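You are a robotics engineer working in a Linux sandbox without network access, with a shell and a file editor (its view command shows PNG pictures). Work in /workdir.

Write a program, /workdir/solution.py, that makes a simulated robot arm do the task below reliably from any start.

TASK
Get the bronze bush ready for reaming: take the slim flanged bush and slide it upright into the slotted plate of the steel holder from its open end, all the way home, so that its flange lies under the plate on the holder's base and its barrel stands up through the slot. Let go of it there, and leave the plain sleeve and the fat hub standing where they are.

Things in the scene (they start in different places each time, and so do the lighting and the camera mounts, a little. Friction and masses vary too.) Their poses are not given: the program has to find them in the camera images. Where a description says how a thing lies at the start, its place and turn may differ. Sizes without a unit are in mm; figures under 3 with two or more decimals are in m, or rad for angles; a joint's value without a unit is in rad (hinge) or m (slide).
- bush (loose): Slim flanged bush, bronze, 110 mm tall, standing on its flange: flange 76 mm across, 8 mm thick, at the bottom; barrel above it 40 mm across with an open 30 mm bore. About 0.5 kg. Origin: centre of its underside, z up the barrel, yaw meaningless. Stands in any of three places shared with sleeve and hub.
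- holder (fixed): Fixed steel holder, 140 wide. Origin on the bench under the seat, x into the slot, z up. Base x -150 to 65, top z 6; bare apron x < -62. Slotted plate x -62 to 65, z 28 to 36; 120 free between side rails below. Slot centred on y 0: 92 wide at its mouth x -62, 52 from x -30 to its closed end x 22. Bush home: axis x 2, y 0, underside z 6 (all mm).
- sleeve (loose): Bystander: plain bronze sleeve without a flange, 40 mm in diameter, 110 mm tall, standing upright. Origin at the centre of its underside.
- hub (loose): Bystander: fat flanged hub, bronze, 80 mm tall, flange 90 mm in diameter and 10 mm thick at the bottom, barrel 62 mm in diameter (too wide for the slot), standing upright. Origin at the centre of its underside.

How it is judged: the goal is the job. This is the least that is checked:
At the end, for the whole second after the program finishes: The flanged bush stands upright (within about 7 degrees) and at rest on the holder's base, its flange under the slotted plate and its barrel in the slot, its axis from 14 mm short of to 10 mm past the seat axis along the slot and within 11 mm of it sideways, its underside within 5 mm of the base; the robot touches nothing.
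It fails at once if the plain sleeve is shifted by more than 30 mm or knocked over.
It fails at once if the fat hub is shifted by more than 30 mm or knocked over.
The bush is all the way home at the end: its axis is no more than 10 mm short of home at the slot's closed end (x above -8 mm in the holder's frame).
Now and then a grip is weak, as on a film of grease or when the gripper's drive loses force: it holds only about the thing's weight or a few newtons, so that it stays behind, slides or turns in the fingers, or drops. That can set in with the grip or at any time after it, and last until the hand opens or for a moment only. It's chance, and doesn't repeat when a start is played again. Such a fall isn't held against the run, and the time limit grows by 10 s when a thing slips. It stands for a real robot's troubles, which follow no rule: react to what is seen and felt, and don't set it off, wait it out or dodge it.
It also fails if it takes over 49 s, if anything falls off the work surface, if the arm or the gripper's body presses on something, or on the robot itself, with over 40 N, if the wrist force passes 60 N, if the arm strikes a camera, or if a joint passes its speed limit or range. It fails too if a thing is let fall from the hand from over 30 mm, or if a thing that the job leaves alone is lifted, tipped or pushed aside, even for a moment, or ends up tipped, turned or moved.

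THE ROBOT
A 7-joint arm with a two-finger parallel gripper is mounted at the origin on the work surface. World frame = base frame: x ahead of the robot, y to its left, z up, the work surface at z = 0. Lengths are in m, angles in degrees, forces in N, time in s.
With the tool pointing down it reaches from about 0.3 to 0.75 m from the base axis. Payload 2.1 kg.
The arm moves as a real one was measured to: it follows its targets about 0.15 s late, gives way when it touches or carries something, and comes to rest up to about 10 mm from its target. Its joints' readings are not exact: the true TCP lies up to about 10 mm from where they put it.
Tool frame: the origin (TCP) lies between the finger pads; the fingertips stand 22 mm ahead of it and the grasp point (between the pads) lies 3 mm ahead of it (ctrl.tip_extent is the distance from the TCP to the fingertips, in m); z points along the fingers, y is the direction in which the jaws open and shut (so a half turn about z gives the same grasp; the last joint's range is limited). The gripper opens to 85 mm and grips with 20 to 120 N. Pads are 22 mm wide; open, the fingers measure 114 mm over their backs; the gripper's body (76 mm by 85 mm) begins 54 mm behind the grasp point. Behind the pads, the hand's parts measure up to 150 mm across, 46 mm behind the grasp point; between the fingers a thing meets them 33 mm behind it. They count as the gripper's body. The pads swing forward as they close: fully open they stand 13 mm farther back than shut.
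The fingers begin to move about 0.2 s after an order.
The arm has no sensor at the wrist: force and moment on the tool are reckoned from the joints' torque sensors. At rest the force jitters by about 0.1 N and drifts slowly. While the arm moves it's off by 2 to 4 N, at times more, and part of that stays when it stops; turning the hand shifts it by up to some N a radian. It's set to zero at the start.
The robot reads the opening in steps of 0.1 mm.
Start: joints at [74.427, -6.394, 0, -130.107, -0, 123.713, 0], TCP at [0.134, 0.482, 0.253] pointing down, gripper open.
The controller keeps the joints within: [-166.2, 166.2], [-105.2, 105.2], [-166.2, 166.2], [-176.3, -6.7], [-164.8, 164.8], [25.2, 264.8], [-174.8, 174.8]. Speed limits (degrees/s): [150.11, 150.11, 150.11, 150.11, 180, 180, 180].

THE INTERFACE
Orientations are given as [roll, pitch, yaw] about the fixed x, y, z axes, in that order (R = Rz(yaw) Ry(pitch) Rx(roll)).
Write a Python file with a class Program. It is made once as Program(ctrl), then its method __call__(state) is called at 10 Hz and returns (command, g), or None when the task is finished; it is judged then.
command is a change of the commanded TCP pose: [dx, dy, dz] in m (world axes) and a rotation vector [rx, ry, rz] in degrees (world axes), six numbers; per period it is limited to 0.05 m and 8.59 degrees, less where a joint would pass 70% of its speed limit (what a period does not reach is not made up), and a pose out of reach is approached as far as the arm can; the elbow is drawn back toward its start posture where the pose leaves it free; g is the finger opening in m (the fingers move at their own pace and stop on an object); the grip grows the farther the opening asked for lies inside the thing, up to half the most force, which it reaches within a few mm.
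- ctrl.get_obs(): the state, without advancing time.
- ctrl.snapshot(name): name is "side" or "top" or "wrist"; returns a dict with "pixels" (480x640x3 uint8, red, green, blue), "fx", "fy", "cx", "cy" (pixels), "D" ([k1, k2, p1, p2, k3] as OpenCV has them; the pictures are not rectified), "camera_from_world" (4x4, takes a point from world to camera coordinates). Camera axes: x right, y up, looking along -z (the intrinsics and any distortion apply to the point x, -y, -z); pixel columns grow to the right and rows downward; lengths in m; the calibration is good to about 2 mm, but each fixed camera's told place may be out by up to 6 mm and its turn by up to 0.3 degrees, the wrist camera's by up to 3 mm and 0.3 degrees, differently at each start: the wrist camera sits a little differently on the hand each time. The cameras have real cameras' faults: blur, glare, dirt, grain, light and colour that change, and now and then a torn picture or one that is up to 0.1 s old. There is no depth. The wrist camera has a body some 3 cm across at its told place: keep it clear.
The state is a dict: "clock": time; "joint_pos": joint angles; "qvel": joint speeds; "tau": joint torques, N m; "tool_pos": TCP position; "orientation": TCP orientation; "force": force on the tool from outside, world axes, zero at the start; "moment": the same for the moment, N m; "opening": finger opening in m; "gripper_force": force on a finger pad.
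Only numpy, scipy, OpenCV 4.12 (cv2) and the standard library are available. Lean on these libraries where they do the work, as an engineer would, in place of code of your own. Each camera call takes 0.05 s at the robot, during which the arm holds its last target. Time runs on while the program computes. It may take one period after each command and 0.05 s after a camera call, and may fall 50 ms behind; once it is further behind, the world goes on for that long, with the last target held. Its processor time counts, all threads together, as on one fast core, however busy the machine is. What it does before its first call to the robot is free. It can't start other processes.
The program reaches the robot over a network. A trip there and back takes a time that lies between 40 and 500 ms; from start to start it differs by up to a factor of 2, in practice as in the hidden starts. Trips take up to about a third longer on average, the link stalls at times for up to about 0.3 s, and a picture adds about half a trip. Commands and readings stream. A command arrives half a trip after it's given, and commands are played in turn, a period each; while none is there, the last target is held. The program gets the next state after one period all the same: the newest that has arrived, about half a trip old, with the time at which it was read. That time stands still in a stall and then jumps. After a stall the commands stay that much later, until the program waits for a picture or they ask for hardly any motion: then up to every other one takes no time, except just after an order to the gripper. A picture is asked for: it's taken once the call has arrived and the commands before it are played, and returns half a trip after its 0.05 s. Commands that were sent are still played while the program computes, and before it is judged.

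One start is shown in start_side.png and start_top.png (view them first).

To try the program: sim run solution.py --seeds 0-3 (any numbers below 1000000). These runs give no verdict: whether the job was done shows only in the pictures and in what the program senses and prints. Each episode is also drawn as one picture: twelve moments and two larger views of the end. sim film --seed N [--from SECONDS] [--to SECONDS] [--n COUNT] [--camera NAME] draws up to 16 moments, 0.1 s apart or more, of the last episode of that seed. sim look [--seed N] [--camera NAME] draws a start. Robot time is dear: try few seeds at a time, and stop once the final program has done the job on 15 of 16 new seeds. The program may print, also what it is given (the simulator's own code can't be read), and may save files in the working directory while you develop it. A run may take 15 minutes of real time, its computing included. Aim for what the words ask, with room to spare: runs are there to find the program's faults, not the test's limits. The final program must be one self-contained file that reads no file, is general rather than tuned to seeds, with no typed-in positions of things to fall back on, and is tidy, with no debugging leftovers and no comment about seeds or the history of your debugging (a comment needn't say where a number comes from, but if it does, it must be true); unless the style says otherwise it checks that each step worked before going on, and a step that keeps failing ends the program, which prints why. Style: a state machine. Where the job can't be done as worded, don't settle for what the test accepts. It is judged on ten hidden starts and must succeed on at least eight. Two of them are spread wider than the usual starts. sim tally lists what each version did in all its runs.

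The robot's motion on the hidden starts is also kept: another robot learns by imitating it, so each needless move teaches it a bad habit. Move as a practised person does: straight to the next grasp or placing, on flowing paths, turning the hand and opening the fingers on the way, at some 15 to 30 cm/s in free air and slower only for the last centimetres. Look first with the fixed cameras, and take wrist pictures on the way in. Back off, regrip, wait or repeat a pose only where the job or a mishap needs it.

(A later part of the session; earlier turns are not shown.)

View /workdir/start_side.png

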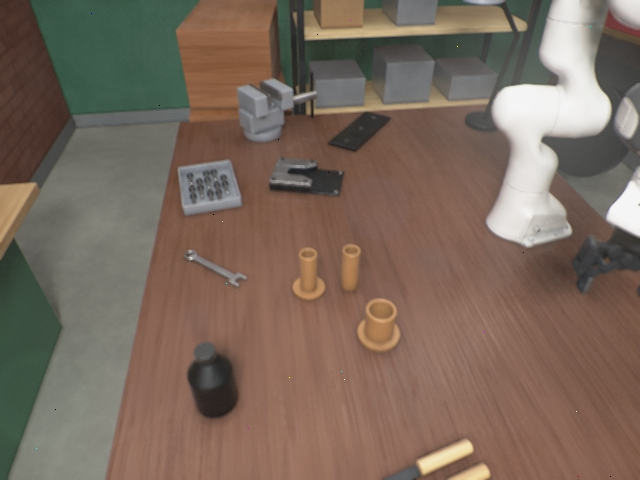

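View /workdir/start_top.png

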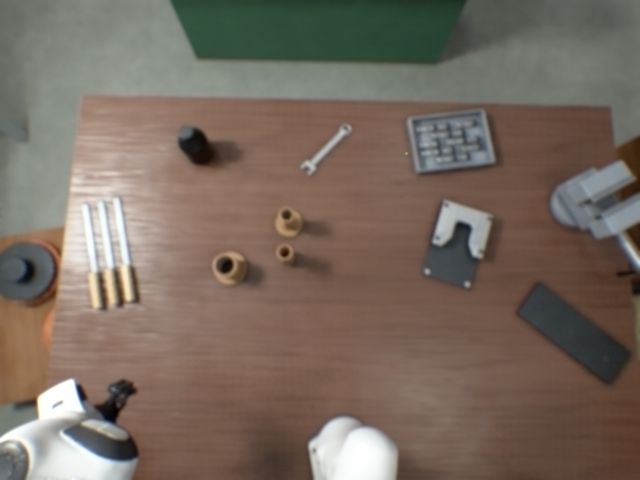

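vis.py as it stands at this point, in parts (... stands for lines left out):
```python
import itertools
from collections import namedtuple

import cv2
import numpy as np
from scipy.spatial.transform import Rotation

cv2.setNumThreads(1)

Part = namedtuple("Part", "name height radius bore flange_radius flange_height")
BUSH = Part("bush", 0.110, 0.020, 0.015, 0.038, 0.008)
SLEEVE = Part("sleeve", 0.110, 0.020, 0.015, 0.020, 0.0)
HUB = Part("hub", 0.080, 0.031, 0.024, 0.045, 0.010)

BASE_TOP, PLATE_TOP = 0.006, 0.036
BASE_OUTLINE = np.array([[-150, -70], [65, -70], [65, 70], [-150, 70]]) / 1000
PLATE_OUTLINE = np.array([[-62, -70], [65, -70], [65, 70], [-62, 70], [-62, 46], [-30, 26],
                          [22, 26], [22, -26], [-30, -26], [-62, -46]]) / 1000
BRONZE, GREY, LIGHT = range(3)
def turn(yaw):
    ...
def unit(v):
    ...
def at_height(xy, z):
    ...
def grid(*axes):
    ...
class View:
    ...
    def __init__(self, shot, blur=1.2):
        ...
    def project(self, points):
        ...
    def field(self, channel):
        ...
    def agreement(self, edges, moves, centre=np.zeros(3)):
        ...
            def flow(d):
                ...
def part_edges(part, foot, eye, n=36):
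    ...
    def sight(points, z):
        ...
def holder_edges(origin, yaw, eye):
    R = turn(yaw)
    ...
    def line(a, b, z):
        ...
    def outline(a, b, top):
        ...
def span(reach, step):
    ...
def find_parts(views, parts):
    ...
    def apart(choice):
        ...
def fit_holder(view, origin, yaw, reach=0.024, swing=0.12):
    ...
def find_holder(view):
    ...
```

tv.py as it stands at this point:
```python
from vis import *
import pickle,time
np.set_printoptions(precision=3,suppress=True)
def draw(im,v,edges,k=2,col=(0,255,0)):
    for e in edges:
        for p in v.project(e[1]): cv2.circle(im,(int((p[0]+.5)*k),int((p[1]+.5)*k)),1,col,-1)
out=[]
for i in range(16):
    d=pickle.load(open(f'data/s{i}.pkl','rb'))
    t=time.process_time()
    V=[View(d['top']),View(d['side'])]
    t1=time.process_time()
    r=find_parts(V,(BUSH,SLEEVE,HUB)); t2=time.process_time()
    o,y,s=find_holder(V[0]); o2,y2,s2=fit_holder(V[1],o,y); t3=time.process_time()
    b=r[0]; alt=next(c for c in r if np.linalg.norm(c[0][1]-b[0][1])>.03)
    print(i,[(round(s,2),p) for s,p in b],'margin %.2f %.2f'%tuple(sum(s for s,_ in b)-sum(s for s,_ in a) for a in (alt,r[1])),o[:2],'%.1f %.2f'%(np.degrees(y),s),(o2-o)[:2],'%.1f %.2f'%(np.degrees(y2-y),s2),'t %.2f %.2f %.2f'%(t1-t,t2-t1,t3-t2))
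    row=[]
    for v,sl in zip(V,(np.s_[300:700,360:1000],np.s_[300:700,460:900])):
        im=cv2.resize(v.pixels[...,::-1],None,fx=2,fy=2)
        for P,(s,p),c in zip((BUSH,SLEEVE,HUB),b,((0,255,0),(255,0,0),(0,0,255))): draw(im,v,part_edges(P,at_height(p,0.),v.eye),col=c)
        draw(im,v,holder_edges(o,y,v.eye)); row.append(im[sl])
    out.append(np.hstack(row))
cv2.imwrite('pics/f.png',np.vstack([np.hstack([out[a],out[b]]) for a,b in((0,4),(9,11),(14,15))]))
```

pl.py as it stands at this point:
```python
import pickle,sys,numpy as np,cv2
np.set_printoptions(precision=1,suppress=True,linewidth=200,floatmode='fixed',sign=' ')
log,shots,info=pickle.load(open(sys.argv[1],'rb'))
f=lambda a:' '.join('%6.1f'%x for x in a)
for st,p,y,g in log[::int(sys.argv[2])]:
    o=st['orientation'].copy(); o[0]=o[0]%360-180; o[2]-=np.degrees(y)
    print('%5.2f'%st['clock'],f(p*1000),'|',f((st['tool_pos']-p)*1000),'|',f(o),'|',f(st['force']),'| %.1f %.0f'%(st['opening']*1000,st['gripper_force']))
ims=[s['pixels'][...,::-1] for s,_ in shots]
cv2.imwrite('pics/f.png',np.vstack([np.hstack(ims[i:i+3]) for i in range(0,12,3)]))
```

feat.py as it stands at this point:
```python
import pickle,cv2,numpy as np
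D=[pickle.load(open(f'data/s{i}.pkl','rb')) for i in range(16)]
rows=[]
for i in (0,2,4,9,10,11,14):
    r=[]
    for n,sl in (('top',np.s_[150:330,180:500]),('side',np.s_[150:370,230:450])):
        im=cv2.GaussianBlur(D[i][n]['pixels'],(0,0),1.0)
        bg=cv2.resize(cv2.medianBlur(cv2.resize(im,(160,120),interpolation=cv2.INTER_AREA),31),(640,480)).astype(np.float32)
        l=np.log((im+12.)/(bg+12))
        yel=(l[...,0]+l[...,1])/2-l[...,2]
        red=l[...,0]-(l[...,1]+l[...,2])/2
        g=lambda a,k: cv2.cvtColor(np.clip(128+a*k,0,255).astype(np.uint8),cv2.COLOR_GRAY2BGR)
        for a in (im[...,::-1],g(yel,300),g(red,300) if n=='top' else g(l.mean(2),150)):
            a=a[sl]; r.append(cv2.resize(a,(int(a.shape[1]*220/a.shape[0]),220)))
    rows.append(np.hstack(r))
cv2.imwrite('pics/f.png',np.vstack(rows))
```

```bash
cd /workdir; cat > solution.py <<'E'
"""Slide the flanged bush into the slotted holder.

Things are found by matching their known outlines against the edges in the pictures:
first with the fixed cameras, then with the wrist camera on the way in.

    SURVEY -> APPROACH -> GRASP -> CARRY -> ALIGN -> SLIDE -> RELEASE -> DONE

A bush that shifts in the fingers or jams is set down (SET_DOWN) and gripped anew; one that
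leaves them is fetched from where it stayed. Lengths are in m, angles in rad, forces in N.
"""
import copy
import itertools
from collections import Counter, deque, namedtuple
from enum import Enum, auto

import cv2
import numpy as np
from scipy.interpolate import BPoly
from scipy.ndimage import gaussian_filter1d

cv2.setNumThreads(1)

# ---------------------------------------------------------------- the things
Part = namedtuple("Part", "height radius bore flange_radius flange_height")
BUSH = Part(0.110, 0.020, 0.015, 0.038, 0.008)
SLEEVE = Part(0.110, 0.020, 0.015, 0.020, 0.0)
HUB = Part(0.080, 0.031, 0.025, 0.045, 0.010)

BASE_TOP, PLATE_TOP, HOME_X = 0.006, 0.036, 0.002
BASE_OUTLINE = np.array([[-62, 70], [-150, 70], [-150, -70], [-62, -70], [65, -70], [65, 70]]) / 1000
SLOT_OUTLINE = np.array([[-62, 70], [-62, 46], [-30, 26], [22, 26],
                         [22, -26], [-30, -26], [-62, -46], [-62, -70]]) / 1000
PLATE_OUTLINE = np.vstack([SLOT_OUTLINE, BASE_OUTLINE[4:]])

# ---------------------------------------------------------------- the motion
PERIOD = 0.1
FREE_SPEED, CARRY_SPEED, NEAR_SPEED, SLIDE_SPEED, TOUCH_SPEED = 0.30, 0.24, 0.15, 0.09, 0.025
ACCELERATION, TURN_RATE = 0.6, 1.0
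OPEN, SHUT, EMPTY = 0.075, 0.020, 0.033   # finger openings; below EMPTY nothing is held
HOVER_HEIGHT, GRASP_HEIGHT = 0.180, 0.093  # of the TCP over the bush's underside
CARRY_HEIGHT, OVER_HEIGHT = 0.048, 0.140   # of the bush's underside: around or over the bystanders
SLIDE_GAP = 0.003                          # between flange and base on the way in
GATE_X, LEVEL_X = -0.140, -0.080           # holder x where the carry ends, and where the bush is down
PAYLOAD_SAG = 0.006
WANTED_CLEARANCE, LEAST_CLEARANCE = 0.040, 0.022
BUMP_FORCE, SEAT_FORCE, REST_FORCE = 14.0, 4.0, 3.0
MAX_TRIES = 4

UP = np.array([0.0, 0.0, 1.0])
BRONZE, GREY, LIGHT = range(3)             # picture channels


# ---------------------------------------------------------------- geometry
def turn(yaw):
    c, s = np.cos(yaw), np.sin(yaw)
    return np.array([[c, -s, 0], [s, c, 0], [0, 0, 1]])


def length(v):
    return np.linalg.norm(v, axis=-1)


def unit(v):
    return v / np.maximum(length(v), 1e-9)[..., None]


def at_height(points, z):
    xy = np.asarray(points, float)[..., :2]
    return np.concatenate([xy, np.broadcast_to(z, xy.shape[:-1])[..., None]], axis=-1)


def span(reach, step):
    n = int(round(reach / step))
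    return np.arange(-n, n + 1) * step


def grid(*axes):
    return np.stack(np.meshgrid(*axes, indexing="ij"), axis=-1).reshape(-1, len(axes))


def compass(n):
    angle = np.linspace(0, 2 * np.pi, n, endpoint=False)
    return np.c_[np.cos(angle), np.sin(angle), np.zeros(n)]


def curve(*controls, n=60):
    """Points of the Bezier curve with these control points."""
    return BPoly(np.array(np.broadcast_arrays(*controls))[:, None], [0, 1])(np.linspace(0, 1, n))


class Frame(namedtuple("Frame", "origin yaw")):
    """An upright frame on the bench."""

    def to_world(self, points):
        return np.asarray(points) @ turn(self.yaw).T + self.origin

    def to_local(self, points):
        return (points - self.origin) @ turn(self.yaw)


# ---------------------------------------------------------------- seeing
# Points on an outline, its direction there, and the direction in which the channel rises.
Edges = namedtuple("Edges", "channel points along rising")


class View:
    """A rectified picture, against which outlines are scored."""

    def __init__(self, shot):
        self.K = np.array([[shot["fx"], 0, shot["cx"]], [0, shot["fy"], shot["cy"]], [0, 0, 1]])
        self.pose = np.asarray(shot["camera_from_world"])
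        pixels = cv2.undistort(shot["pixels"], self.K, np.asarray(shot["D"]))
        r, g, b = cv2.split(cv2.GaussianBlur(pixels.astype(np.float32), (0, 0), 1.3))
        light = (r + g + b) / 3 + 20
        self.channels = {BRONZE: r + 0.4 * g - b, GREY: 100 * (b - r) / light, LIGHT: 100 * cv2.log(light)}
        self.visible = np.ones_like(light)
        self.fields = {}

    @property
    def eye(self):
        return -self.pose[:3, :3].T @ self.pose[:3, 3]

    def project(self, points):
        h = (points @ self.pose[:3, :3].T + self.pose[:3, 3]) * [1, -1, -1] @ self.K.T
        return h[..., :2] / np.maximum(h[..., 2:], 1e-3)

    def posed_as(self, other):
        """This picture as if taken from where the other was: what moves with the camera stays put."""
        view = copy.copy(self)
        view.pose = other.pose
        return view

    def masked(self, visible):
        view = copy.copy(self)
        view.visible, view.fields = visible, {}
        return view

    def field(self, channel):
        """The channel's gradient, saturating at unit length where it stands out of the grain."""
        if channel not in self.fields:
            gx, gy = (cv2.Sobel(self.channels[channel], cv2.CV_32F, d, 1 - d, scale=1 / 8) for d in (1, 0))
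            size = cv2.magnitude(gx, gy)
            gain = self.visible / (size + 1 + 2 * float(np.median(size[::8, ::8])))
            self.fields[channel] = cv2.merge([gx * gain, gy * gain])
        return self.fields[channel]

    def agreement(self, outline, moves, centre=0.0, axis=UP):
        """Score (1 at best) of the outline after each small move: dx, dy, dz, turn about the axis."""
        total, count = 0.0, 0.0
        weights = np.c_[np.ones(len(moves)), moves].astype(np.float32)
        for channel, points, along, rising in outline:
            uv = self.project(points)
            nudges = np.array(np.broadcast_arrays(along, rising, *np.eye(3), np.cross(axis, points - centre)))
            tangent, rise, *flows = (self.project(points + 1e-3 * nudges) - uv) / 1e-3
            normal = unit(tangent)[:, ::-1] * [1, -1]
            normal *= np.sign(np.sum(normal * rise, axis=1, keepdims=True))
            where = weights @ np.float32([uv, *flows]).reshape(5, -1)
            seen = cv2.remap(self.field(channel), where.reshape(len(moves), -1, 2), None, cv2.INTER_LINEAR)
            total = total + seen.reshape(len(moves), -1) @ np.float32(normal).ravel()
            count += cv2.remap(self.visible, np.float32([uv]), None, cv2.INTER_NEAREST).sum()
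        return total / max(count, 40)


def part_outline(part, foot, eye, n=36, hidden_below=0.0):
    """Silhouette and bore of an upright bronze part."""
    eye = eye - foot
    out = compass(n)
    around = np.cross(UP, out)

    def sight_radius(points, z):
        """How far from the axis the lines of sight through the points are at height z."""
        return length(points[:, :2] + (eye - points)[:, :2] * ((z - points[:, 2]) / (eye - points)[:, 2])[..., None])

    flange = at_height(out * part.flange_radius, np.where(out @ eye > part.flange_radius, 0.0, part.flange_height))
    clear = sight_radius(flange, np.linspace(0.012, part.height, 8)[:, None]).min(axis=0) > part.radius
    pieces = [(flange[clear], around[clear], -out[clear]),
              (at_height(out[::2] * part.bore, part.height), around[::2], out[::2])]
    far = out @ eye < part.radius
    barrel = [(at_height(out[far] * part.radius, part.height), around[far], -out[far])]
    distance = length(eye[:2])
    if distance > 2 * part.radius:
        heights = np.linspace(0.01, part.height, max(2, int(n / 3 * min(1, distance / eye[2]))))
        for side in (-1, 1):
            side_out = turn(np.arctan2(eye[1], eye[0]) + side * np.arccos(part.radius / distance))[:, 0]
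            barrel.append(np.broadcast_arrays(part.radius * side_out + heights[:, None] * UP, UP, -side_out))
    for piece in barrel:
        off_flange = sight_radius(piece[0], part.flange_height) > part.flange_radius
        pieces.append([a[off_flange] for a in piece])
    points, along, rising = map(np.concatenate, zip(*pieces))
    shown = points[:, 2] >= hidden_below
    return [Edges(BRONZE, points[shown] + foot, along[shown], rising[shown])]


def holder_outline(holder, eye):
    """Silhouette of the colourless holder, and the edge of its bright plate over the dark base."""
    def line(a, b, z):
        a, b = holder.to_world(at_height([a, b], z))
        n = max(2, int(length(b - a) / 0.005))
        points = a + np.outer((np.arange(n) + 0.5) / n, b - a)
        return np.broadcast_arrays(points, unit(b - a), np.cross(UP, unit(b - a)))

    rim = []
    for a, b, top in zip(BASE_OUTLINE, np.roll(BASE_OUTLINE, -1, axis=0), [BASE_TOP] * 3 + [PLATE_TOP] * 3):
        faces_eye = (holder.to_local(eye)[:2] - a) @ [b[1] - a[1], a[0] - b[0]] > 0
        rim.append(line(a, b, 0.0 if faces_eye else top))
    slot = [line(a, b, PLATE_TOP) for a, b in zip(SLOT_OUTLINE, SLOT_OUTLINE[1:])]
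    return [Edges(GREY, *map(np.concatenate, zip(*rim))), Edges(LIGHT, *map(np.concatenate, zip(*slot)))]


def find_parts(views, parts):
    """The scores and places that explain all the parts together best, anywhere within reach."""
    step, side = 0.005, 25
    xs, ys = 0.25 + step * side * np.arange(5) + 0.05, span(0.5, step * side)
    offsets = span(step * (side // 2), step)
    tile = grid(offsets, offsets, [0], [0])
    options = []
    for part in parts:
        maps = [np.block([[view.agreement(part_outline(part, np.array([x, y, 0]), view.eye), tile).reshape(side, side)
                           for y in ys] for x in xs]) for view in views]
        # The dilation allows for the cameras' differing calibration errors.
        joint = np.mean([0.9 * cv2.dilate(m, np.ones((5, 5))) + 0.1 * m for m in maps], axis=0)
        peaks = []
        for _ in range(5):
            i, j = np.unravel_index(joint.argmax(), joint.shape)
            peaks.append((float(joint[i, j]), at_height([xs[0], ys[0]] + offsets[0] + step * np.array([i, j]), 0.0)))
            cv2.circle(joint, (int(j), int(i)), 8, -1, -1)
        options.append(peaks)
    apart = (choice for choice in itertools.product(*options)
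             if all(length(a[1] - b[1]) > 0.05 for a, b in itertools.combinations(choice, 2)))
    scores, places = zip(*max(apart, key=lambda choice: sum(score for score, _ in choice)))
    return scores, [centre_part(views, part, place) for part, place in zip(parts, places)]


def centre_part(views, part, foot):
    """The mean of where each camera sees the part, weighted by how clearly."""
    moves = grid(span(0.018, 0.0015), span(0.018, 0.0015), [0], [0])
    scores = np.array([view.agreement(part_outline(part, foot, view.eye), moves) for view in views])
    return foot + np.average(moves[scores.argmax(axis=1), :3], axis=0, weights=scores.max(axis=1) ** 2 + 1e-6)


def fit_bush(view, foot, reach, hidden_below=0.0):
    """Place and score of the standing bush near foot, in a wrist picture."""
    for across, up in (((reach, max(0.002, reach / 25)), (0.012, 0.006)),
                       ((0.006, 0.001), (0.008, 0.002)), ((0.001, 0.0005), (0.002, 0.0005))):
        moves = grid(span(*across), span(*across), span(*up), [0])
        score = view.agreement(part_outline(BUSH, foot, view.eye, 56, hidden_below), moves)
        foot = foot + moves[score.argmax(), :3]
    return foot, score.max()


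def fit_held_bush(view, foot, yaw):
    """Place, tilt about the jaws' axis and score of a bush that was gripped standing at foot."""
    R = turn(yaw)
    pivot = foot + GRASP_HEIGHT * UP
    outline = part_outline(BUSH, foot, view.eye, 56)
    best = np.array([0, 0, -0.012, 0])
    for search in (grid(span(0.012, 0.0015), span(0.006, 0.002), span(0.018, 0.003), span(0.2, 0.025)),
                   grid(span(0.0015, 0.0005), span(0.0015, 0.0005), span(0.003, 0.001), span(0.024, 0.008))):
        moves = best + np.c_[search[:, :3] @ R.T, search[:, 3]]
        score = view.agreement(outline, moves, pivot, R[:, 1])
        best = moves[score.argmax()]
    return foot + best[:3] + best[3] * np.cross(R[:, 1], foot - pivot), best[3], score.max()


def fit_holder(view, holder, reach, swing):
    """Frame and score of the holder near the frame given."""
    for across, about in (((reach, 0.002), (swing, 0.02)), ((0.003, 0.0006), (0.015, 0.005))):
        moves = grid(span(*across), span(*across), [0], span(*about))
        score = view.agreement(holder_outline(holder, view.eye), moves, holder.origin)
        best = moves[score.argmax()]
        holder = Frame(holder.origin + best[:3], holder.yaw + best[3])
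    return holder, score.max()


def guess_holder(view):
    """The likeliest frames of the holder, from templates turned over a plan of the bench."""
    step, half, middle = 0.007, 21, (BASE_OUTLINE.min(axis=0) + BASE_OUTLINE.max(axis=0)) / 2
    xs, ys = np.arange(0.1, 0.95, step), np.arange(-0.7, 0.7, step)
    where = np.float32(view.project(at_height(grid(xs, ys), PLATE_TOP / 2))).reshape(len(xs), len(ys), 2)
    grey, light = (cv2.remap(view.channels[c], where, None, cv2.INTER_LINEAR, borderMode=cv2.BORDER_REPLICATE)
                   for c in (GREY, LIGHT))
    guesses = []
    for yaw in np.radians(np.arange(-180, 180, 10)):
        R = turn(yaw)[:2, :2]
        base, plate = (cv2.fillPoly(np.zeros((2 * half + 1,) * 2, np.float32),
                                    [np.int32(np.round((outline - middle) @ R.T / step + half))[:, ::-1]], 1.0)
                       for outline in (BASE_OUTLINE, PLATE_OUTLINE))
        match = (cv2.matchTemplate(grey, base, cv2.TM_CCOEFF_NORMED)
                 + cv2.matchTemplate(light, plate - 0.15 * base, cv2.TM_CCOEFF_NORMED))
        _, score, _, (j, i) = cv2.minMaxLoc(match)
        guesses.append((score, Frame(at_height([xs[i + half], ys[j + half]] - R @ middle, 0.0), yaw)))
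    return [frame for _, frame in sorted(guesses, key=lambda guess: -guess[0])[:3]]


def find_holder(views):
    """The first guess that the fixed cameras bear out together, or None."""
    for view in views:
        for guess in guess_holder(view):
            near, _ = fit_holder(view, guess, 0.016, 0.12)
            frames, scores = zip(*(fit_holder(v, near, 0.022, 0.02) for v in views))
            if np.mean(scores) > 0.45:
                weights = np.square(scores)
                return Frame(np.average([f.origin for f in frames], axis=0, weights=weights),
                             np.average([f.yaw for f in frames], weights=weights))
    return None


# ---------------------------------------------------------------- planning
def choose_yaw(foot, bystanders, first, last):
    """The hand's yaw that keeps the fingers off the bystanders with little turning from first to last."""
    yaws = (first + last) / 2 + span(np.pi / 2, np.radians(5))
    cost = abs(yaws - first) + 1.2 * abs(yaws - last)
    for part, place in bystanders:
        local = np.array([Frame(foot, yaw).to_local(place)[:2] for yaw in yaws])
        gap = length(np.maximum(abs(local) - [0.018, 0.068], 0)) - part.radius
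        cost += 100 * np.maximum(WANTED_CLEARANCE - gap, 0)
    return yaws[cost.argmin()]


def plan_carry(foot, holder, bystanders):
    """Path of the bush's foot to the gate: low, past whatever is in the way, or over it if there's no room."""
    gate = holder.to_world([GATE_X, 0, 0])
    arms = (compass(16) * np.array([0.04, 0.1, 0.18, 0.3])[:, None, None]).reshape(-1, 3)
    leave, arrive = foot + arms, holder.to_world([GATE_X, 0, 0] + arms[arms[:, 0] < 1e-6])
    routes = curve(foot, leave[:, None], arrive[None], gate, n=40).reshape(40, -1, 3)
    low, high = PLATE_OUTLINE.min(axis=0), PLATE_OUTLINE.max(axis=0)
    local = holder.to_local(routes)[..., :2]
    gaps = np.array([length(local - np.clip(local, low, high))]
                    + [length((routes - place)[..., :2]) - part.radius for part, place in bystanders])
    gaps -= BUSH.flange_radius
    radius = length(routes[..., :2])
    beyond_reach = abs(radius - np.clip(radius, 0.33, 0.70))
    crowding = np.sum(np.maximum(1 - gaps / WANTED_CLEARANCE, 0) ** 2, axis=0)
    steps = np.diff(routes, axis=0)
    cost = np.sum(length(steps) * (1 + 40 * crowding + 100 * beyond_reach)[1:], axis=0)
    cost += 0.2 * np.sum(np.diff(unit(steps), axis=0) ** 2, axis=(0, 2))
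    roomy = np.all(gaps >= np.minimum(LEAST_CLEARANCE, gaps[:, :1] - 0.001), axis=(0, 1))
    roomy &= beyond_reach.max(axis=0) < 0.02 + beyond_reach[[0, -1]].max(axis=0)
    if not roomy.any():
        over = [at_height(p, foot[2] + OVER_HEIGHT) for p in (foot, gate)]
        return np.vstack([curve(foot, over[0]), curve(over[0], over[0] + 0.05 * UP, over[1] + 0.05 * UP, over[1]),
                          curve(over[1], gate + CARRY_HEIGHT * UP)])
    route = resample(routes[:, np.where(roomy, cost, np.inf).argmin()])
    to_rise = np.maximum(1 - length(route - foot) / 0.04, 0)
    return np.vstack([foot, route + CARRY_HEIGHT * (0.35 + 0.65 * np.sqrt(1 - to_rise ** 2))[:, None] * UP])


def resample(path, step=0.001):
    distance = np.r_[0, np.cumsum(length(np.diff(path, axis=0)))]
    even = np.linspace(0, distance[-1], int(distance[-1] / step) + 5)
    return np.column_stack([np.interp(even, distance, column) for column in path.T])


def pace(path, speed, first_speed, last_speed, least_time):
    """One point of the path for each period, with limited acceleration along it and in its bends."""
    path = resample(path)
    step = max(length(np.diff(path, axis=0)).mean(), 1e-6)
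    distance = step * np.arange(len(path))
    bend = length(gaussian_filter1d(unit(np.gradient(path, axis=0)), 8, axis=0, order=1, mode="nearest")) / step
    limit = np.minimum(speed ** 2, ACCELERATION / (bend + 1e-6))
    limit[[0, -1]] = first_speed ** 2, last_speed ** 2
    speeds = np.sqrt(np.min(limit + 2 * ACCELERATION * abs(distance[:, None] - distance), axis=1))
    times = np.r_[0, np.cumsum(2 * step / (speeds[1:] + speeds[:-1]))]
    ticks = np.linspace(0, times[-1], int(np.ceil(max(times[-1], least_time) / PERIOD)) + 1)[1:]
    return np.column_stack([np.interp(ticks, times, column) for column in path.T])


# ---------------------------------------------------------------- moving
class Arm:
    """Holds the wanted pose, and trims the commands so that the yielding arm keeps to its path."""

    def __init__(self, state):
        self.target = np.array(state["tool_pos"], float)
        self.yaw = np.radians(state["orientation"][2])
        self.opening = OPEN
        self.trim = np.zeros(3)
        self.trimming = True
        self.sent = self.target, self.yaw
        self.targets = deque([self.target] * 6, maxlen=6)
        self.states = deque([state] * 4, maxlen=4)

    @property
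    def state(self):
        return self.states[-1]

    @property
    def position(self):
        return np.asarray(self.state["tool_pos"])

    @property
    def velocity(self):
        return (self.targets[-1] - self.targets[-2]) / PERIOD

    def force(self, readings=1):
        return np.mean([state["force"] for state in list(self.states)[-readings:]], axis=0)

    def sense(self, state):
        if state["clock"] <= self.state["clock"]:
            return
        self.states.append(state)
        if self.trimming:
            # The arm runs late by an uncertain time: only its distance from the recent path counts.
            errors = resample(np.array(self.targets)[:-2]) - self.position
            error = np.clip(errors[length(errors).argmin()], -0.008, 0.008)
            self.trim = np.clip(self.trim + 0.17 * error, -0.015, 0.015)

    def command(self):
        position = self.target + self.trim
        change = np.r_[position - self.sent[0], 0, 0, np.degrees(self.yaw - self.sent[1])]
        self.sent = position, self.yaw
        self.targets.append(self.target)
        return change, self.opening

    def follow(self, path, speed, yaw=None, last_speed=0.0, stop_if=lambda: False):
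        """Move along the path, turning on the way. Returns whether its end was reached."""
        first_yaw, swing = self.yaw, 0.0 if yaw is None else yaw - self.yaw
        points = pace(path, speed, length(self.velocity), last_speed, 1.5 * abs(swing) / TURN_RATE)
        for point, u in zip(points, np.linspace(0, 1, len(points) + 1)[1:]):
            if stop_if():
                return False
            self.target, self.yaw = point, first_yaw + swing * u * u * (3 - 2 * u)
            yield
        return True

    def wait(self, until, seconds):
        """Hold the pose until the condition is met. Returns whether it was, in time."""
        for _ in range(round(seconds / PERIOD)):
            if until():
                return True
            yield
        return until()

    def settle(self, tolerance, seconds):
        return self.wait(lambda: length(self.position - self.target) < tolerance, seconds)

    def relax(self):
        """Want the hand where it is, so that it stops pressing."""
        self.target = self.position
        self.targets.extend([self.target] * self.targets.maxlen)


# ---------------------------------------------------------------- the job
class Step(Enum):
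    SURVEY = auto()
    APPROACH = auto()
    GRASP = auto()
    CARRY = auto()
    ALIGN = auto()
    SLIDE = auto()
    RELEASE = auto()
    SET_DOWN = auto()
    FETCH = auto()
    STAND_BACK = auto()
    DONE = auto()


# The bush as it was gripped: wrist view, the part of it that the hand leaves free, foot, tilt, TCP frame.
Grip = namedtuple("Grip", "view visible foot tilt hand")


class Program:
    def __init__(self, ctrl):
        self.ctrl = ctrl
        self.machine = self.run()
        self.arm = None
        self.bush = None           # centre of its underside, as last seen
        self.doubt = 0.0           # how far off that may be
        self.holder = None
        self.bystanders = []
        self.registered = False    # whether the places are in terms of the arm's own readings
        self.grip = None
        self.held_offset = None    # from the TCP to the bush's foot, turning with the hand
        self.free_force = None     # force reading while the hand and its load touch nothing
        self.trouble = ""

    def __call__(self, state):
        if self.arm is None:
            self.arm = Arm(state)
        self.arm.sense(state)
        try:
            next(self.machine)
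        except StopIteration:
            return None
        return self.arm.command()

    def run(self):
        """The state machine. A step is a generator that yields each period and returns the next step."""
        step, tries = Step.SURVEY, Counter()
        while step is not Step.DONE:
            tries[step] += 1
            if tries[step] > MAX_TRIES:
                print(f"Giving up after {MAX_TRIES} tries at {step.name}: {self.trouble}.")
                return
            step = yield from getattr(self, step.name.lower())()
        print("The bush is home.")

    def mishap(self, trouble, step):
        self.trouble = trouble
        print(f"{self.arm.state['clock']:.1f} s: {trouble}; next {step.name}.")
        return step

    # ---- senses
    def look(self, camera="wrist"):
        return View(self.ctrl.snapshot(camera))

    def hand_empty(self):
        return self.arm.state["opening"] < EMPTY

    def contact(self, readings=1):
        """Force from touching something, in the holder's axes."""
        return (self.arm.force(readings) - self.free_force) @ turn(self.holder.yaw)

    def bumped(self):
        return length(self.contact()) > BUMP_FORCE

    def upset(self):
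        return self.hand_empty() or self.bumped()

    def in_lane(self, foot):
        """Whether a bush there stands on the base with a straight way into the slot."""
        x, y, _ = self.holder.to_local(foot)
        return GATE_X < x < 0.03 and abs(y) < 0.025

    def see_bush(self, view, reach):
        """Update the standing bush's place from a wrist view. Returns whether it's there."""
        under_plate = self.in_lane(self.bush) and self.holder.to_local(self.bush)[0] > LEVEL_X
        foot, score = fit_bush(view, self.bush, reach, PLATE_TOP if under_plate else 0.0)
        if score > 0.42:
            self.bush = foot
        return score > 0.42

    def grip_sound(self, view):
        """Update the bush's place in the hand. Returns whether it's still held upright and deep enough."""
        grip = self.grip
        foot, tilt, score = fit_held_bush(view.posed_as(grip.view), grip.foot, grip.hand.yaw)
        if score > 0.3:
            self.held_offset = grip.hand.to_local(foot)
        return score > 0.3 and abs(tilt - grip.tilt) < 0.06 and length(foot - grip.foot) < 0.010

    def held_foot(self, tcp):
        return tcp + turn(self.arm.yaw) @ self.held_offset

    def hand_for(self, x, gap, y=0.0):
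        """The TCP position that holds the bush at x, y in the holder, gap above its base."""
        return self.holder.to_world([x, y, BASE_TOP + gap] - self.held_offset)

    # ---- steps
    def survey(self):
        views = [self.look("top"), self.look("side")]
        scores, (self.bush, sleeve, hub) = find_parts(views, (BUSH, SLEEVE, HUB))
        self.bystanders = [(SLEEVE, sleeve), (HUB, hub)]
        self.holder = find_holder(views)
        self.registered, self.doubt = False, 0.03
        if self.holder is not None and scores[0] > 0.4 and min(scores) > 0.3:
            return Step.APPROACH
        yield
        missing = "the holder" if self.holder is None else "all three bronze parts standing"
        return self.mishap(f"the fixed cameras don't show {missing}", Step.SURVEY)

    def approach(self):
        """Swing over the bush, and look at it while turning downward."""
        arm = self.arm
        arm.opening, arm.trimming = OPEN, True
        yaw = self.holder.yaw
        if not self.in_lane(self.bush):
            yaw = choose_yaw(self.bush, self.bystanders, arm.yaw, yaw)
        start, hover = arm.target, self.bush + HOVER_HEIGHT * UP
        from_above = start[2] > hover[2] + 0.03
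        if from_above:
            path = curve(start, hover + 0.06 * UP, hover + 0.06 * UP, hover)
        else:
            path = curve(start, at_height(start, hover[2]), at_height(start, hover[2]), hover)
        yield from arm.follow(path, FREE_SPEED, yaw, last_speed=0.1 if from_above else 0.0)
        expected = self.bush
        if not any(self.see_bush(self.look(), self.doubt) for _ in range(3)):
            return self.mishap("the wrist camera doesn't show the bush standing", Step.STAND_BACK)
        if not self.registered:
            shift = at_height(self.bush - expected, 0.0)
            self.holder = Frame(self.holder.origin + shift, self.holder.yaw)
            self.bystanders = [(part, place + shift) for part, place in self.bystanders]
            self.registered = True
        self.doubt = 0.03
        return Step.GRASP if length((self.bush - expected)[:2]) < self.doubt else Step.APPROACH

    def grasp(self):
        arm = self.arm
        self.free_force = arm.force(4)
        goal = self.bush + GRASP_HEIGHT * UP
        above = at_height(goal, arm.target[2] - 0.025)
        if not (yield from arm.follow(curve(arm.target, above, above, goal), NEAR_SPEED, stop_if=self.bumped)):
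            arm.relax()
            return self.mishap("the hand met something on the way down", Step.APPROACH)
        yield
        self.see_bush(self.look(), 0.012)
        goal = self.bush + GRASP_HEIGHT * UP
        if length(goal - arm.target) > 0.006:
            yield from arm.follow(curve(arm.target, goal), SLIDE_SPEED)
        yield from arm.settle(0.005, 0.6)
        arm.opening = SHUT
        yield from arm.wait(lambda: arm.state["opening"] < OPEN - 0.005, 1.0)
        arm.trimming = False
        self.free_force = arm.force(3)
        yield from arm.wait(lambda: self.hand_empty() or arm.state["gripper_force"] > 30, 0.8)
        if abs(arm.state["opening"] - 2 * BUSH.radius) > 0.005:
            yield from self.open_hand()
            return self.mishap("the fingers didn't close on the barrel", Step.APPROACH)
        self.note_grip()
        return Step.SLIDE if self.in_lane(self.bush) else Step.CARRY

    def note_grip(self):
        """Record how the bush sits in the hand, and how high the bench is by the arm's readings."""
        view, hand = self.look(), Frame(self.arm.position, self.arm.yaw)
        foot, tilt, _ = fit_held_bush(view, hand.to_world(hand.to_local(self.bush) * [1, 0, 1]), hand.yaw)
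        visible = np.ones_like(view.visible)
        fingertips = view.project(hand.to_world([-0.013, 0, -self.ctrl.tip_extent]))
        visible[int(fingertips[1]):] = 0
        rings = np.vstack([compass(24) * (BUSH.flange_radius + 0.004), compass(24) * BUSH.radius + BUSH.height * UP])
        cv2.fillConvexPoly(visible, cv2.convexHull(np.int32(view.project(foot + rings))), 0)
        self.grip, self.held_offset = Grip(view, visible, foot, tilt, hand), hand.to_local(foot)
        on_base = cv2.pointPolygonTest(np.float32(BASE_OUTLINE), tuple(self.holder.to_local(foot)[:2]), False) > 0
        self.holder = Frame(at_height(self.holder.origin, foot[2] - on_base * BASE_TOP), self.holder.yaw)
        if self.in_lane(foot):
            self.see_holder(view.masked(visible))

    def see_holder(self, view):
        """Update the holder's frame from a wrist view. Returns whether it's there."""
        holder, score = fit_holder(view, self.holder, 0.022, 0.02)
        if score > 0.3:
            self.holder = holder
        return score > 0.3

    def carry(self):
        arm = self.arm
        feet = plan_carry(self.held_foot(arm.target), self.holder, self.bystanders)
        offsets = np.linspace(turn(arm.yaw) @ self.held_offset, turn(self.holder.yaw) @ self.held_offset, len(feet))
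        arm.trim = arm.trim + PAYLOAD_SAG * UP
        arm.trimming = True
        if (yield from arm.follow(feet - offsets, CARRY_SPEED, self.holder.yaw, 0.04, self.upset)):
            return Step.ALIGN
        return self.after_upset("the bush met something on the way")

    def align(self):
        """Check the grip and the holder's place in one picture, then glide down in front of the slot."""
        arm = self.arm
        for _ in range(3):
            view = self.look()
            sound = self.grip_sound(view)
            if sound and self.see_holder(view.masked(self.grip.visible)):
                break
        else:
            trouble = "the wrist camera doesn't show the holder" if sound else "the bush has shifted in the fingers"
            return self.mishap(trouble, Step.SET_DOWN)
        self.free_force = arm.force(4)
        level = self.hand_for(LEVEL_X - 0.035, SLIDE_GAP)
        path = curve(arm.target, self.hand_for(GATE_X + 0.015, 0.025), level, self.hand_for(LEVEL_X, SLIDE_GAP))
        if (yield from arm.follow(path, NEAR_SPEED, self.holder.yaw, SLIDE_SPEED, self.upset)):
            return Step.SLIDE
        return self.after_upset("the bush met something in front of the slot")

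    def slide(self):
        """Run into the slot, then feel for its end and for the base."""
        arm = self.arm
        x = self.holder.to_local(self.held_foot(arm.target))[0]
        slow_x = HOME_X - 0.008
        if x < slow_x:
            path = curve(arm.target, self.hand_for(x + 0.2 * (slow_x - x), SLIDE_GAP), self.hand_for(slow_x, 0.001))
            if not (yield from arm.follow(path, SLIDE_SPEED, self.holder.yaw, TOUCH_SPEED, self.upset)):
                return self.after_upset("the bush jammed in the slot")
        arm.trimming = False
        while not self.upset():
            x, _, z = self.holder.to_local(self.held_foot(arm.target))
            along, across, up = self.contact()
            if x > HOME_X + 0.018 or (along < -SEAT_FORCE and x > HOME_X + 0.008):
                break
            give = 0.0005 * (across - np.clip(across, -SEAT_FORCE, SEAT_FORCE))
            sink = 0.001 if up < REST_FORCE and z > BASE_TOP - 0.007 else 0.0
            arm.target = arm.target + turn(self.holder.yaw) @ [TOUCH_SPEED * PERIOD, give, -sink]
            yield
        return self.after_upset("") if self.hand_empty() else Step.RELEASE

    def release(self):
        """Let go, rise clear, and check from there that the bush stands at home."""
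        arm = self.arm
        self.bush = self.held_foot(arm.position)
        yield from self.open_hand()
        yield from arm.follow(curve(arm.target, arm.target + 0.075 * UP), CARRY_SPEED)
        for _ in range(3):
            view = self.look()
            if self.see_bush(view, 0.03) and self.see_holder(view):
                x, y, _ = self.holder.to_local(self.bush)
                if x > HOME_X - 0.005 and abs(y) < 0.011:
                    return Step.DONE
        return self.mishap("the bush isn't seen at home", Step.APPROACH)

    def open_hand(self):
        arm = self.arm
        arm.relax()
        arm.opening, arm.trim = OPEN, np.zeros(3)
        yield from arm.wait(lambda: arm.state["opening"] > 2 * BUSH.radius + 0.008, 1.5)

    # ---- steps after a mishap
    def after_upset(self, trouble):
        if self.hand_empty():
            return self.mishap("the bush slipped out of the fingers", Step.FETCH)
        return self.mishap(trouble, Step.SET_DOWN)

    def set_down(self):
        """Stand the bush down where it is and let go, to grip it anew."""
        arm = self.arm
        if self.bumped():
            arm.relax()
        arm.trimming = False
        drop = self.holder.to_local(self.held_foot(arm.target))[2]

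        def landed():
            return self.hand_empty() or self.contact()[2] > 8.0

        if drop > 0.015:
            path = curve(arm.target, arm.target - (drop - 0.010) * UP)
            yield from arm.follow(path, SLIDE_SPEED, last_speed=TOUCH_SPEED, stop_if=landed)
        yield from arm.follow(curve(arm.target, arm.target - 0.025 * UP), TOUCH_SPEED, stop_if=landed)
        self.bush, self.doubt = at_height(self.held_foot(arm.position), self.holder.origin[2]), 0.05
        yield from self.open_hand()
        return Step.APPROACH

    def fetch(self):
        """Brake, and expect the bush where the hand was when it left the fingers."""
        arm = self.arm
        self.bush, self.doubt = at_height(arm.states[0]["tool_pos"], self.holder.origin[2]), 0.075
        arm.opening, arm.trim = OPEN, np.zeros(3)
        yield
        return Step.APPROACH

    def stand_back(self):
        """Clear the fixed cameras' view."""
        arm = self.arm
        raised = at_height(arm.target, 0.30)
        yield from arm.follow(curve(arm.target, raised, at_height(0.32 * unit(raised[:2]), 0.30)), FREE_SPEED)
        return Step.SURVEY
E
cat > harness.py <<'E'

# ======== development harness (not part of the solution) ========
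import pickle as _pk
_P=Program; _notes=[]
def _wrap(name):
    f=globals()[name]
    def g(*a,**k):
        r=f(*a,**k); _notes.append((name,_cur[0],a[1:],r)); return r
    globals()[name]=g
_cur=['']
for _n in ('fit_bush','fit_held_bush','fit_holder'): _wrap(_n)
class Program(_P):
    def __init__(s,c):
        super().__init__(c); s.log=[]; s.shots=[]; s.n=Counter(); s.marks=[]
        for st in Step:
            if st is not Step.DONE: s._w(st.name.lower())
    def _w(s,n):
        f=getattr(s,n)
        def g():
            _cur[0]=n; s.marks.append('%s@%.1f'%(n,s.arm.state['clock'])); r=yield from f()
            if n=='survey' and not hasattr(s,'tag'): s.tag='%d_%d'%(s.bush[0]*1e4,s.bush[1]*1e4)
            return r
        setattr(s,n,g)
    def look(s,camera='wrist'):
        sh=s.ctrl.snapshot(camera); s.shots.append((camera,_cur[0],sh,s.arm.state['clock'])); return View(sh)
    def __call__(s,st):
        r=super().__call__(st); s.n[_cur[0]]+=1
        s.log.append((st,s.arm.target,s.arm.yaw,s.arm.trim,_cur[0],None if s.held_offset is None or s.holder is None else s.holder.to_local(s.held_foot(s.arm.position)),None if s.free_force is None or s.holder is None else s.contact()))
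        if r is None:
            f=lambda a:'('+' '.join('%.1f'%(1000*x) for x in a)+')'
            print(' '.join(s.marks)); out=[]
            for n,c,a,x in _notes:
                if c=='survey': continue
                if n=='fit_bush': out.append('%s:B%s%.2f'%(c,f(x[0]-a[0]),x[1]))
                if n=='fit_held_bush': out.append('%s:held%s %.1fdeg %.2f'%(c,f(x[0]-a[0]),np.degrees(x[1]),x[2]))
                if n=='fit_holder': out.append('%s:H%s %.1fdeg %.2f'%(c,f((x[0].origin-a[0].origin)[:2]),np.degrees(x[0].yaw-a[0].yaw),x[1]))
            print(' | '.join(out))
            if s.holder is not None and s.held_offset is not None:
                P=np.array([l[0]['tool_pos'] for l in s.log if l[4]=='carry'])
                print('final',f(s.holder.to_local(s.bush)),'held',f(s.held_offset),'gaps',f([length((P-p)[:,:2]).min()-q.radius-.038 for q,p in s.bystanders]))
            print('file data/r_%s.pkl'%s.tag)
            _pk.dump((s.log,s.shots),open('data/r_%s.pkl'%s.tag,'wb'))
            return None
        return _fault(s,r)
def _fault(s,r): return r
E
cat > go.sh <<'E'
#!/bin/bash
cat solution.py harness.py $2 > dev.py
sim run dev.py --seeds $1 > last.log
awk '/^seed [0-9]+:/{s=$2; gsub(":","",s)} /file data/{system("mv "$2" data/r"s".pkl")}' last.log
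grep -v -e "file data" -e "printed:" last.log | sed 's/(forces smoothed.*limit)//'
E
chmod +x go.sh
cat > pl.py <<'E'
import pickle,sys,numpy as np,cv2
log,shots=pickle.load(open('data/r%s.pkl'%sys.argv[1],'rb'))
t0,t1=(float(sys.argv[2]),float(sys.argv[3])) if len(sys.argv)>2 else (0,0)
f=lambda a,k=1:'' if a is None else ' '.join('%5.1f'%(x*k) for x in a)
last=log[0][0]
for st,p,y,tr,c,loc,con in log:
    o=st['orientation'].copy(); o[0]=o[0]%360-180
    v=np.linalg.norm(st['tool_pos']-last['tool_pos'])/max(1e-3,st['clock']-last['clock']); last=st
    if t0<=st['clock']<t1: print('%5.2f'%st['clock'],c[:5],'v%2.0f'%(v*100),'e',f(st['tool_pos']-p,1e3),'tr',f(tr,1e3),'o',f(o[:2]),'L',f(loc,1e3),'F',f(con),'| %.1f %.0f'%(st['opening']*1000,st['gripper_force']))
ims=[cv2.putText(cv2.resize(s['pixels'][...,::-1],(480,360)),'%s %.1f'%(c,t),(5,20),0,.7,(0,255,0),2) for n,c,s,t in shots][:20]
ims+=[ims[0]*0]*(-len(ims)%4)
cv2.imwrite('pics/f.png',np.vstack([np.hstack(ims[i:i+4]) for i in range(0,len(ims),4)]))
E
cat > tp.py <<'E'
from solution import *
import pickle,time
np.set_printoptions(precision=3,suppress=True)
ims=[]
for i in range(16):
    d=pickle.load(open(f'data/s{i}.pkl','rb')); t=time.process_time()
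    V=[View(d['top']),View(d['side'])]
    sc,(b,s,h)=find_parts(V,(BUSH,SLEEVE,HUB)); H=find_holder(V); t1=time.process_time(); H2=find_holder(V[::-1])
    by=[(SLEEVE,s),(HUB,h)]; t2=time.process_time(); P=plan_carry(b,H,by); Q=pace(P,.24,0,.04,0); t3=time.process_time(); y=choose_yaw(b,by,1.3,H.yaw)
    print(i,np.array(sc),b,H.origin,H2.origin-H.origin,len(Q),'%.2f %.2f'%(t1-t,t3-t2))
    im=np.full((360,480,3),255,np.uint8); px=lambda p:np.int32(np.stack([240-np.asarray(p)[...,1]*550,470-np.asarray(p)[...,0]*550],-1))
    for q,p in [(BUSH,b)]+by:
        for r in (q.radius,q.flange_radius): cv2.circle(im,px(p),int(r*550),(0,120,200),1)
    for o in(BASE_OUTLINE,PLATE_OUTLINE): cv2.polylines(im,[px(H.to_world(at_height(o,0.)))],True,0)
    for p in Q: cv2.circle(im,px(p),21,(220,220,220),1); cv2.circle(im,px(p),2,(0,0,255) if p[2]>.06 else (255,0,0),-1)
    cv2.polylines(im,[px(Frame(b,y).to_world([[.018,.068,0],[-.018,.068,0],[-.018,-.068,0],[.018,-.068,0]]))],True,(0,150,0)); ims.append(im)
cv2.imwrite('pics/f.png',np.vstack([np.hstack(ims[i:i+4]) for i in range(0,16,4)]))
E
python3 tp.py
```

View /workdir/pics/f.png

```text
0 [0.606 0.578 0.653] [0.595 0.168 0.   ] [ 0.617 -0.277  0.   ] [-0.  0.  0.] 22 0.54 0.13
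1 [0.72  0.531 0.703] [0.489 0.051 0.   ] [ 0.664 -0.098  0.   ] [ 0. -0.  0.] 16 0.64 0.11
2 [0.632 0.552 0.633] [0.547 0.343 0.   ] [ 0.588 -0.205  0.   ] [-0.001 -0.001  0.   ] 28 0.65 0.11
3 [0.642 0.501 0.657] [0.448 0.204 0.   ] [ 0.518 -0.186  0.   ] [ 0. -0.  0.] 24 0.86 0.16
4 [0.574 0.448 0.562] [0.525 0.244 0.   ] [ 0.577 -0.092  0.   ] [-0.    -0.001  0.   ] 18 0.72 0.11
5 [0.612 0.607 0.673] [0.66  0.134 0.   ] [ 0.611 -0.217  0.   ] [-0.  0.  0.] 22 0.73 0.13
6 [0.594 0.435 0.666] [0.579 0.215 0.   ] [ 0.59  -0.217  0.   ] [ 0. -0.  0.] 25 0.65 0.13
7 [0.676 0.546 0.625] [0.473 0.24  0.   ] [ 0.537 -0.09   0.   ] [-0.001 -0.001  0.   ] 19 0.87 0.16
8 [0.645 0.598 0.72 ] [0.542 0.146 0.   ] [ 0.486 -0.161  0.   ] [ 0. -0.  0.] 26 0.86 0.16
9 [0.629 0.545 0.646] [0.469 0.185 0.   ] [ 0.543 -0.112  0.   ] [ 0.    -0.005  0.   ] 21 0.87 0.16
10 [0.666 0.516 0.72 ] [0.561 0.172 0.   ] [ 0.575 -0.266  0.   ] [-0.002 -0.003  0.   ] 23 0.83 0.18
11 [0.637 0.538 0.589] [0.429 0.195 0.   ] [ 0.555 -0.283  0.   ] [-0. -0.  0.] 25 0.80 0.16
12 [0.681 0.555 0.684] [0.527 0.205 0.   ] [ 0.494 -0.063  0.   ] [0. 0. 0.] 18 0.86 0.14
13 [0.588 0.386 0.616] [0.494 0.207 0.   ] [ 0.587 -0.243  0.   ] [ 0. -0.  0.] 23 0.85 0.13
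14 [0.606 0.547 0.681] [0.542 0.324 0.   ] [ 0.557 -0.295  0.   ] [ 0.004 -0.006  0.   ] 42 0.82 0.21
15 [0.681 0.515 0.717] [0.559 0.219 0.   ] [ 0.559 -0.219  0.   ] [-0. -0.  0.] 27 0.76 0.16
```

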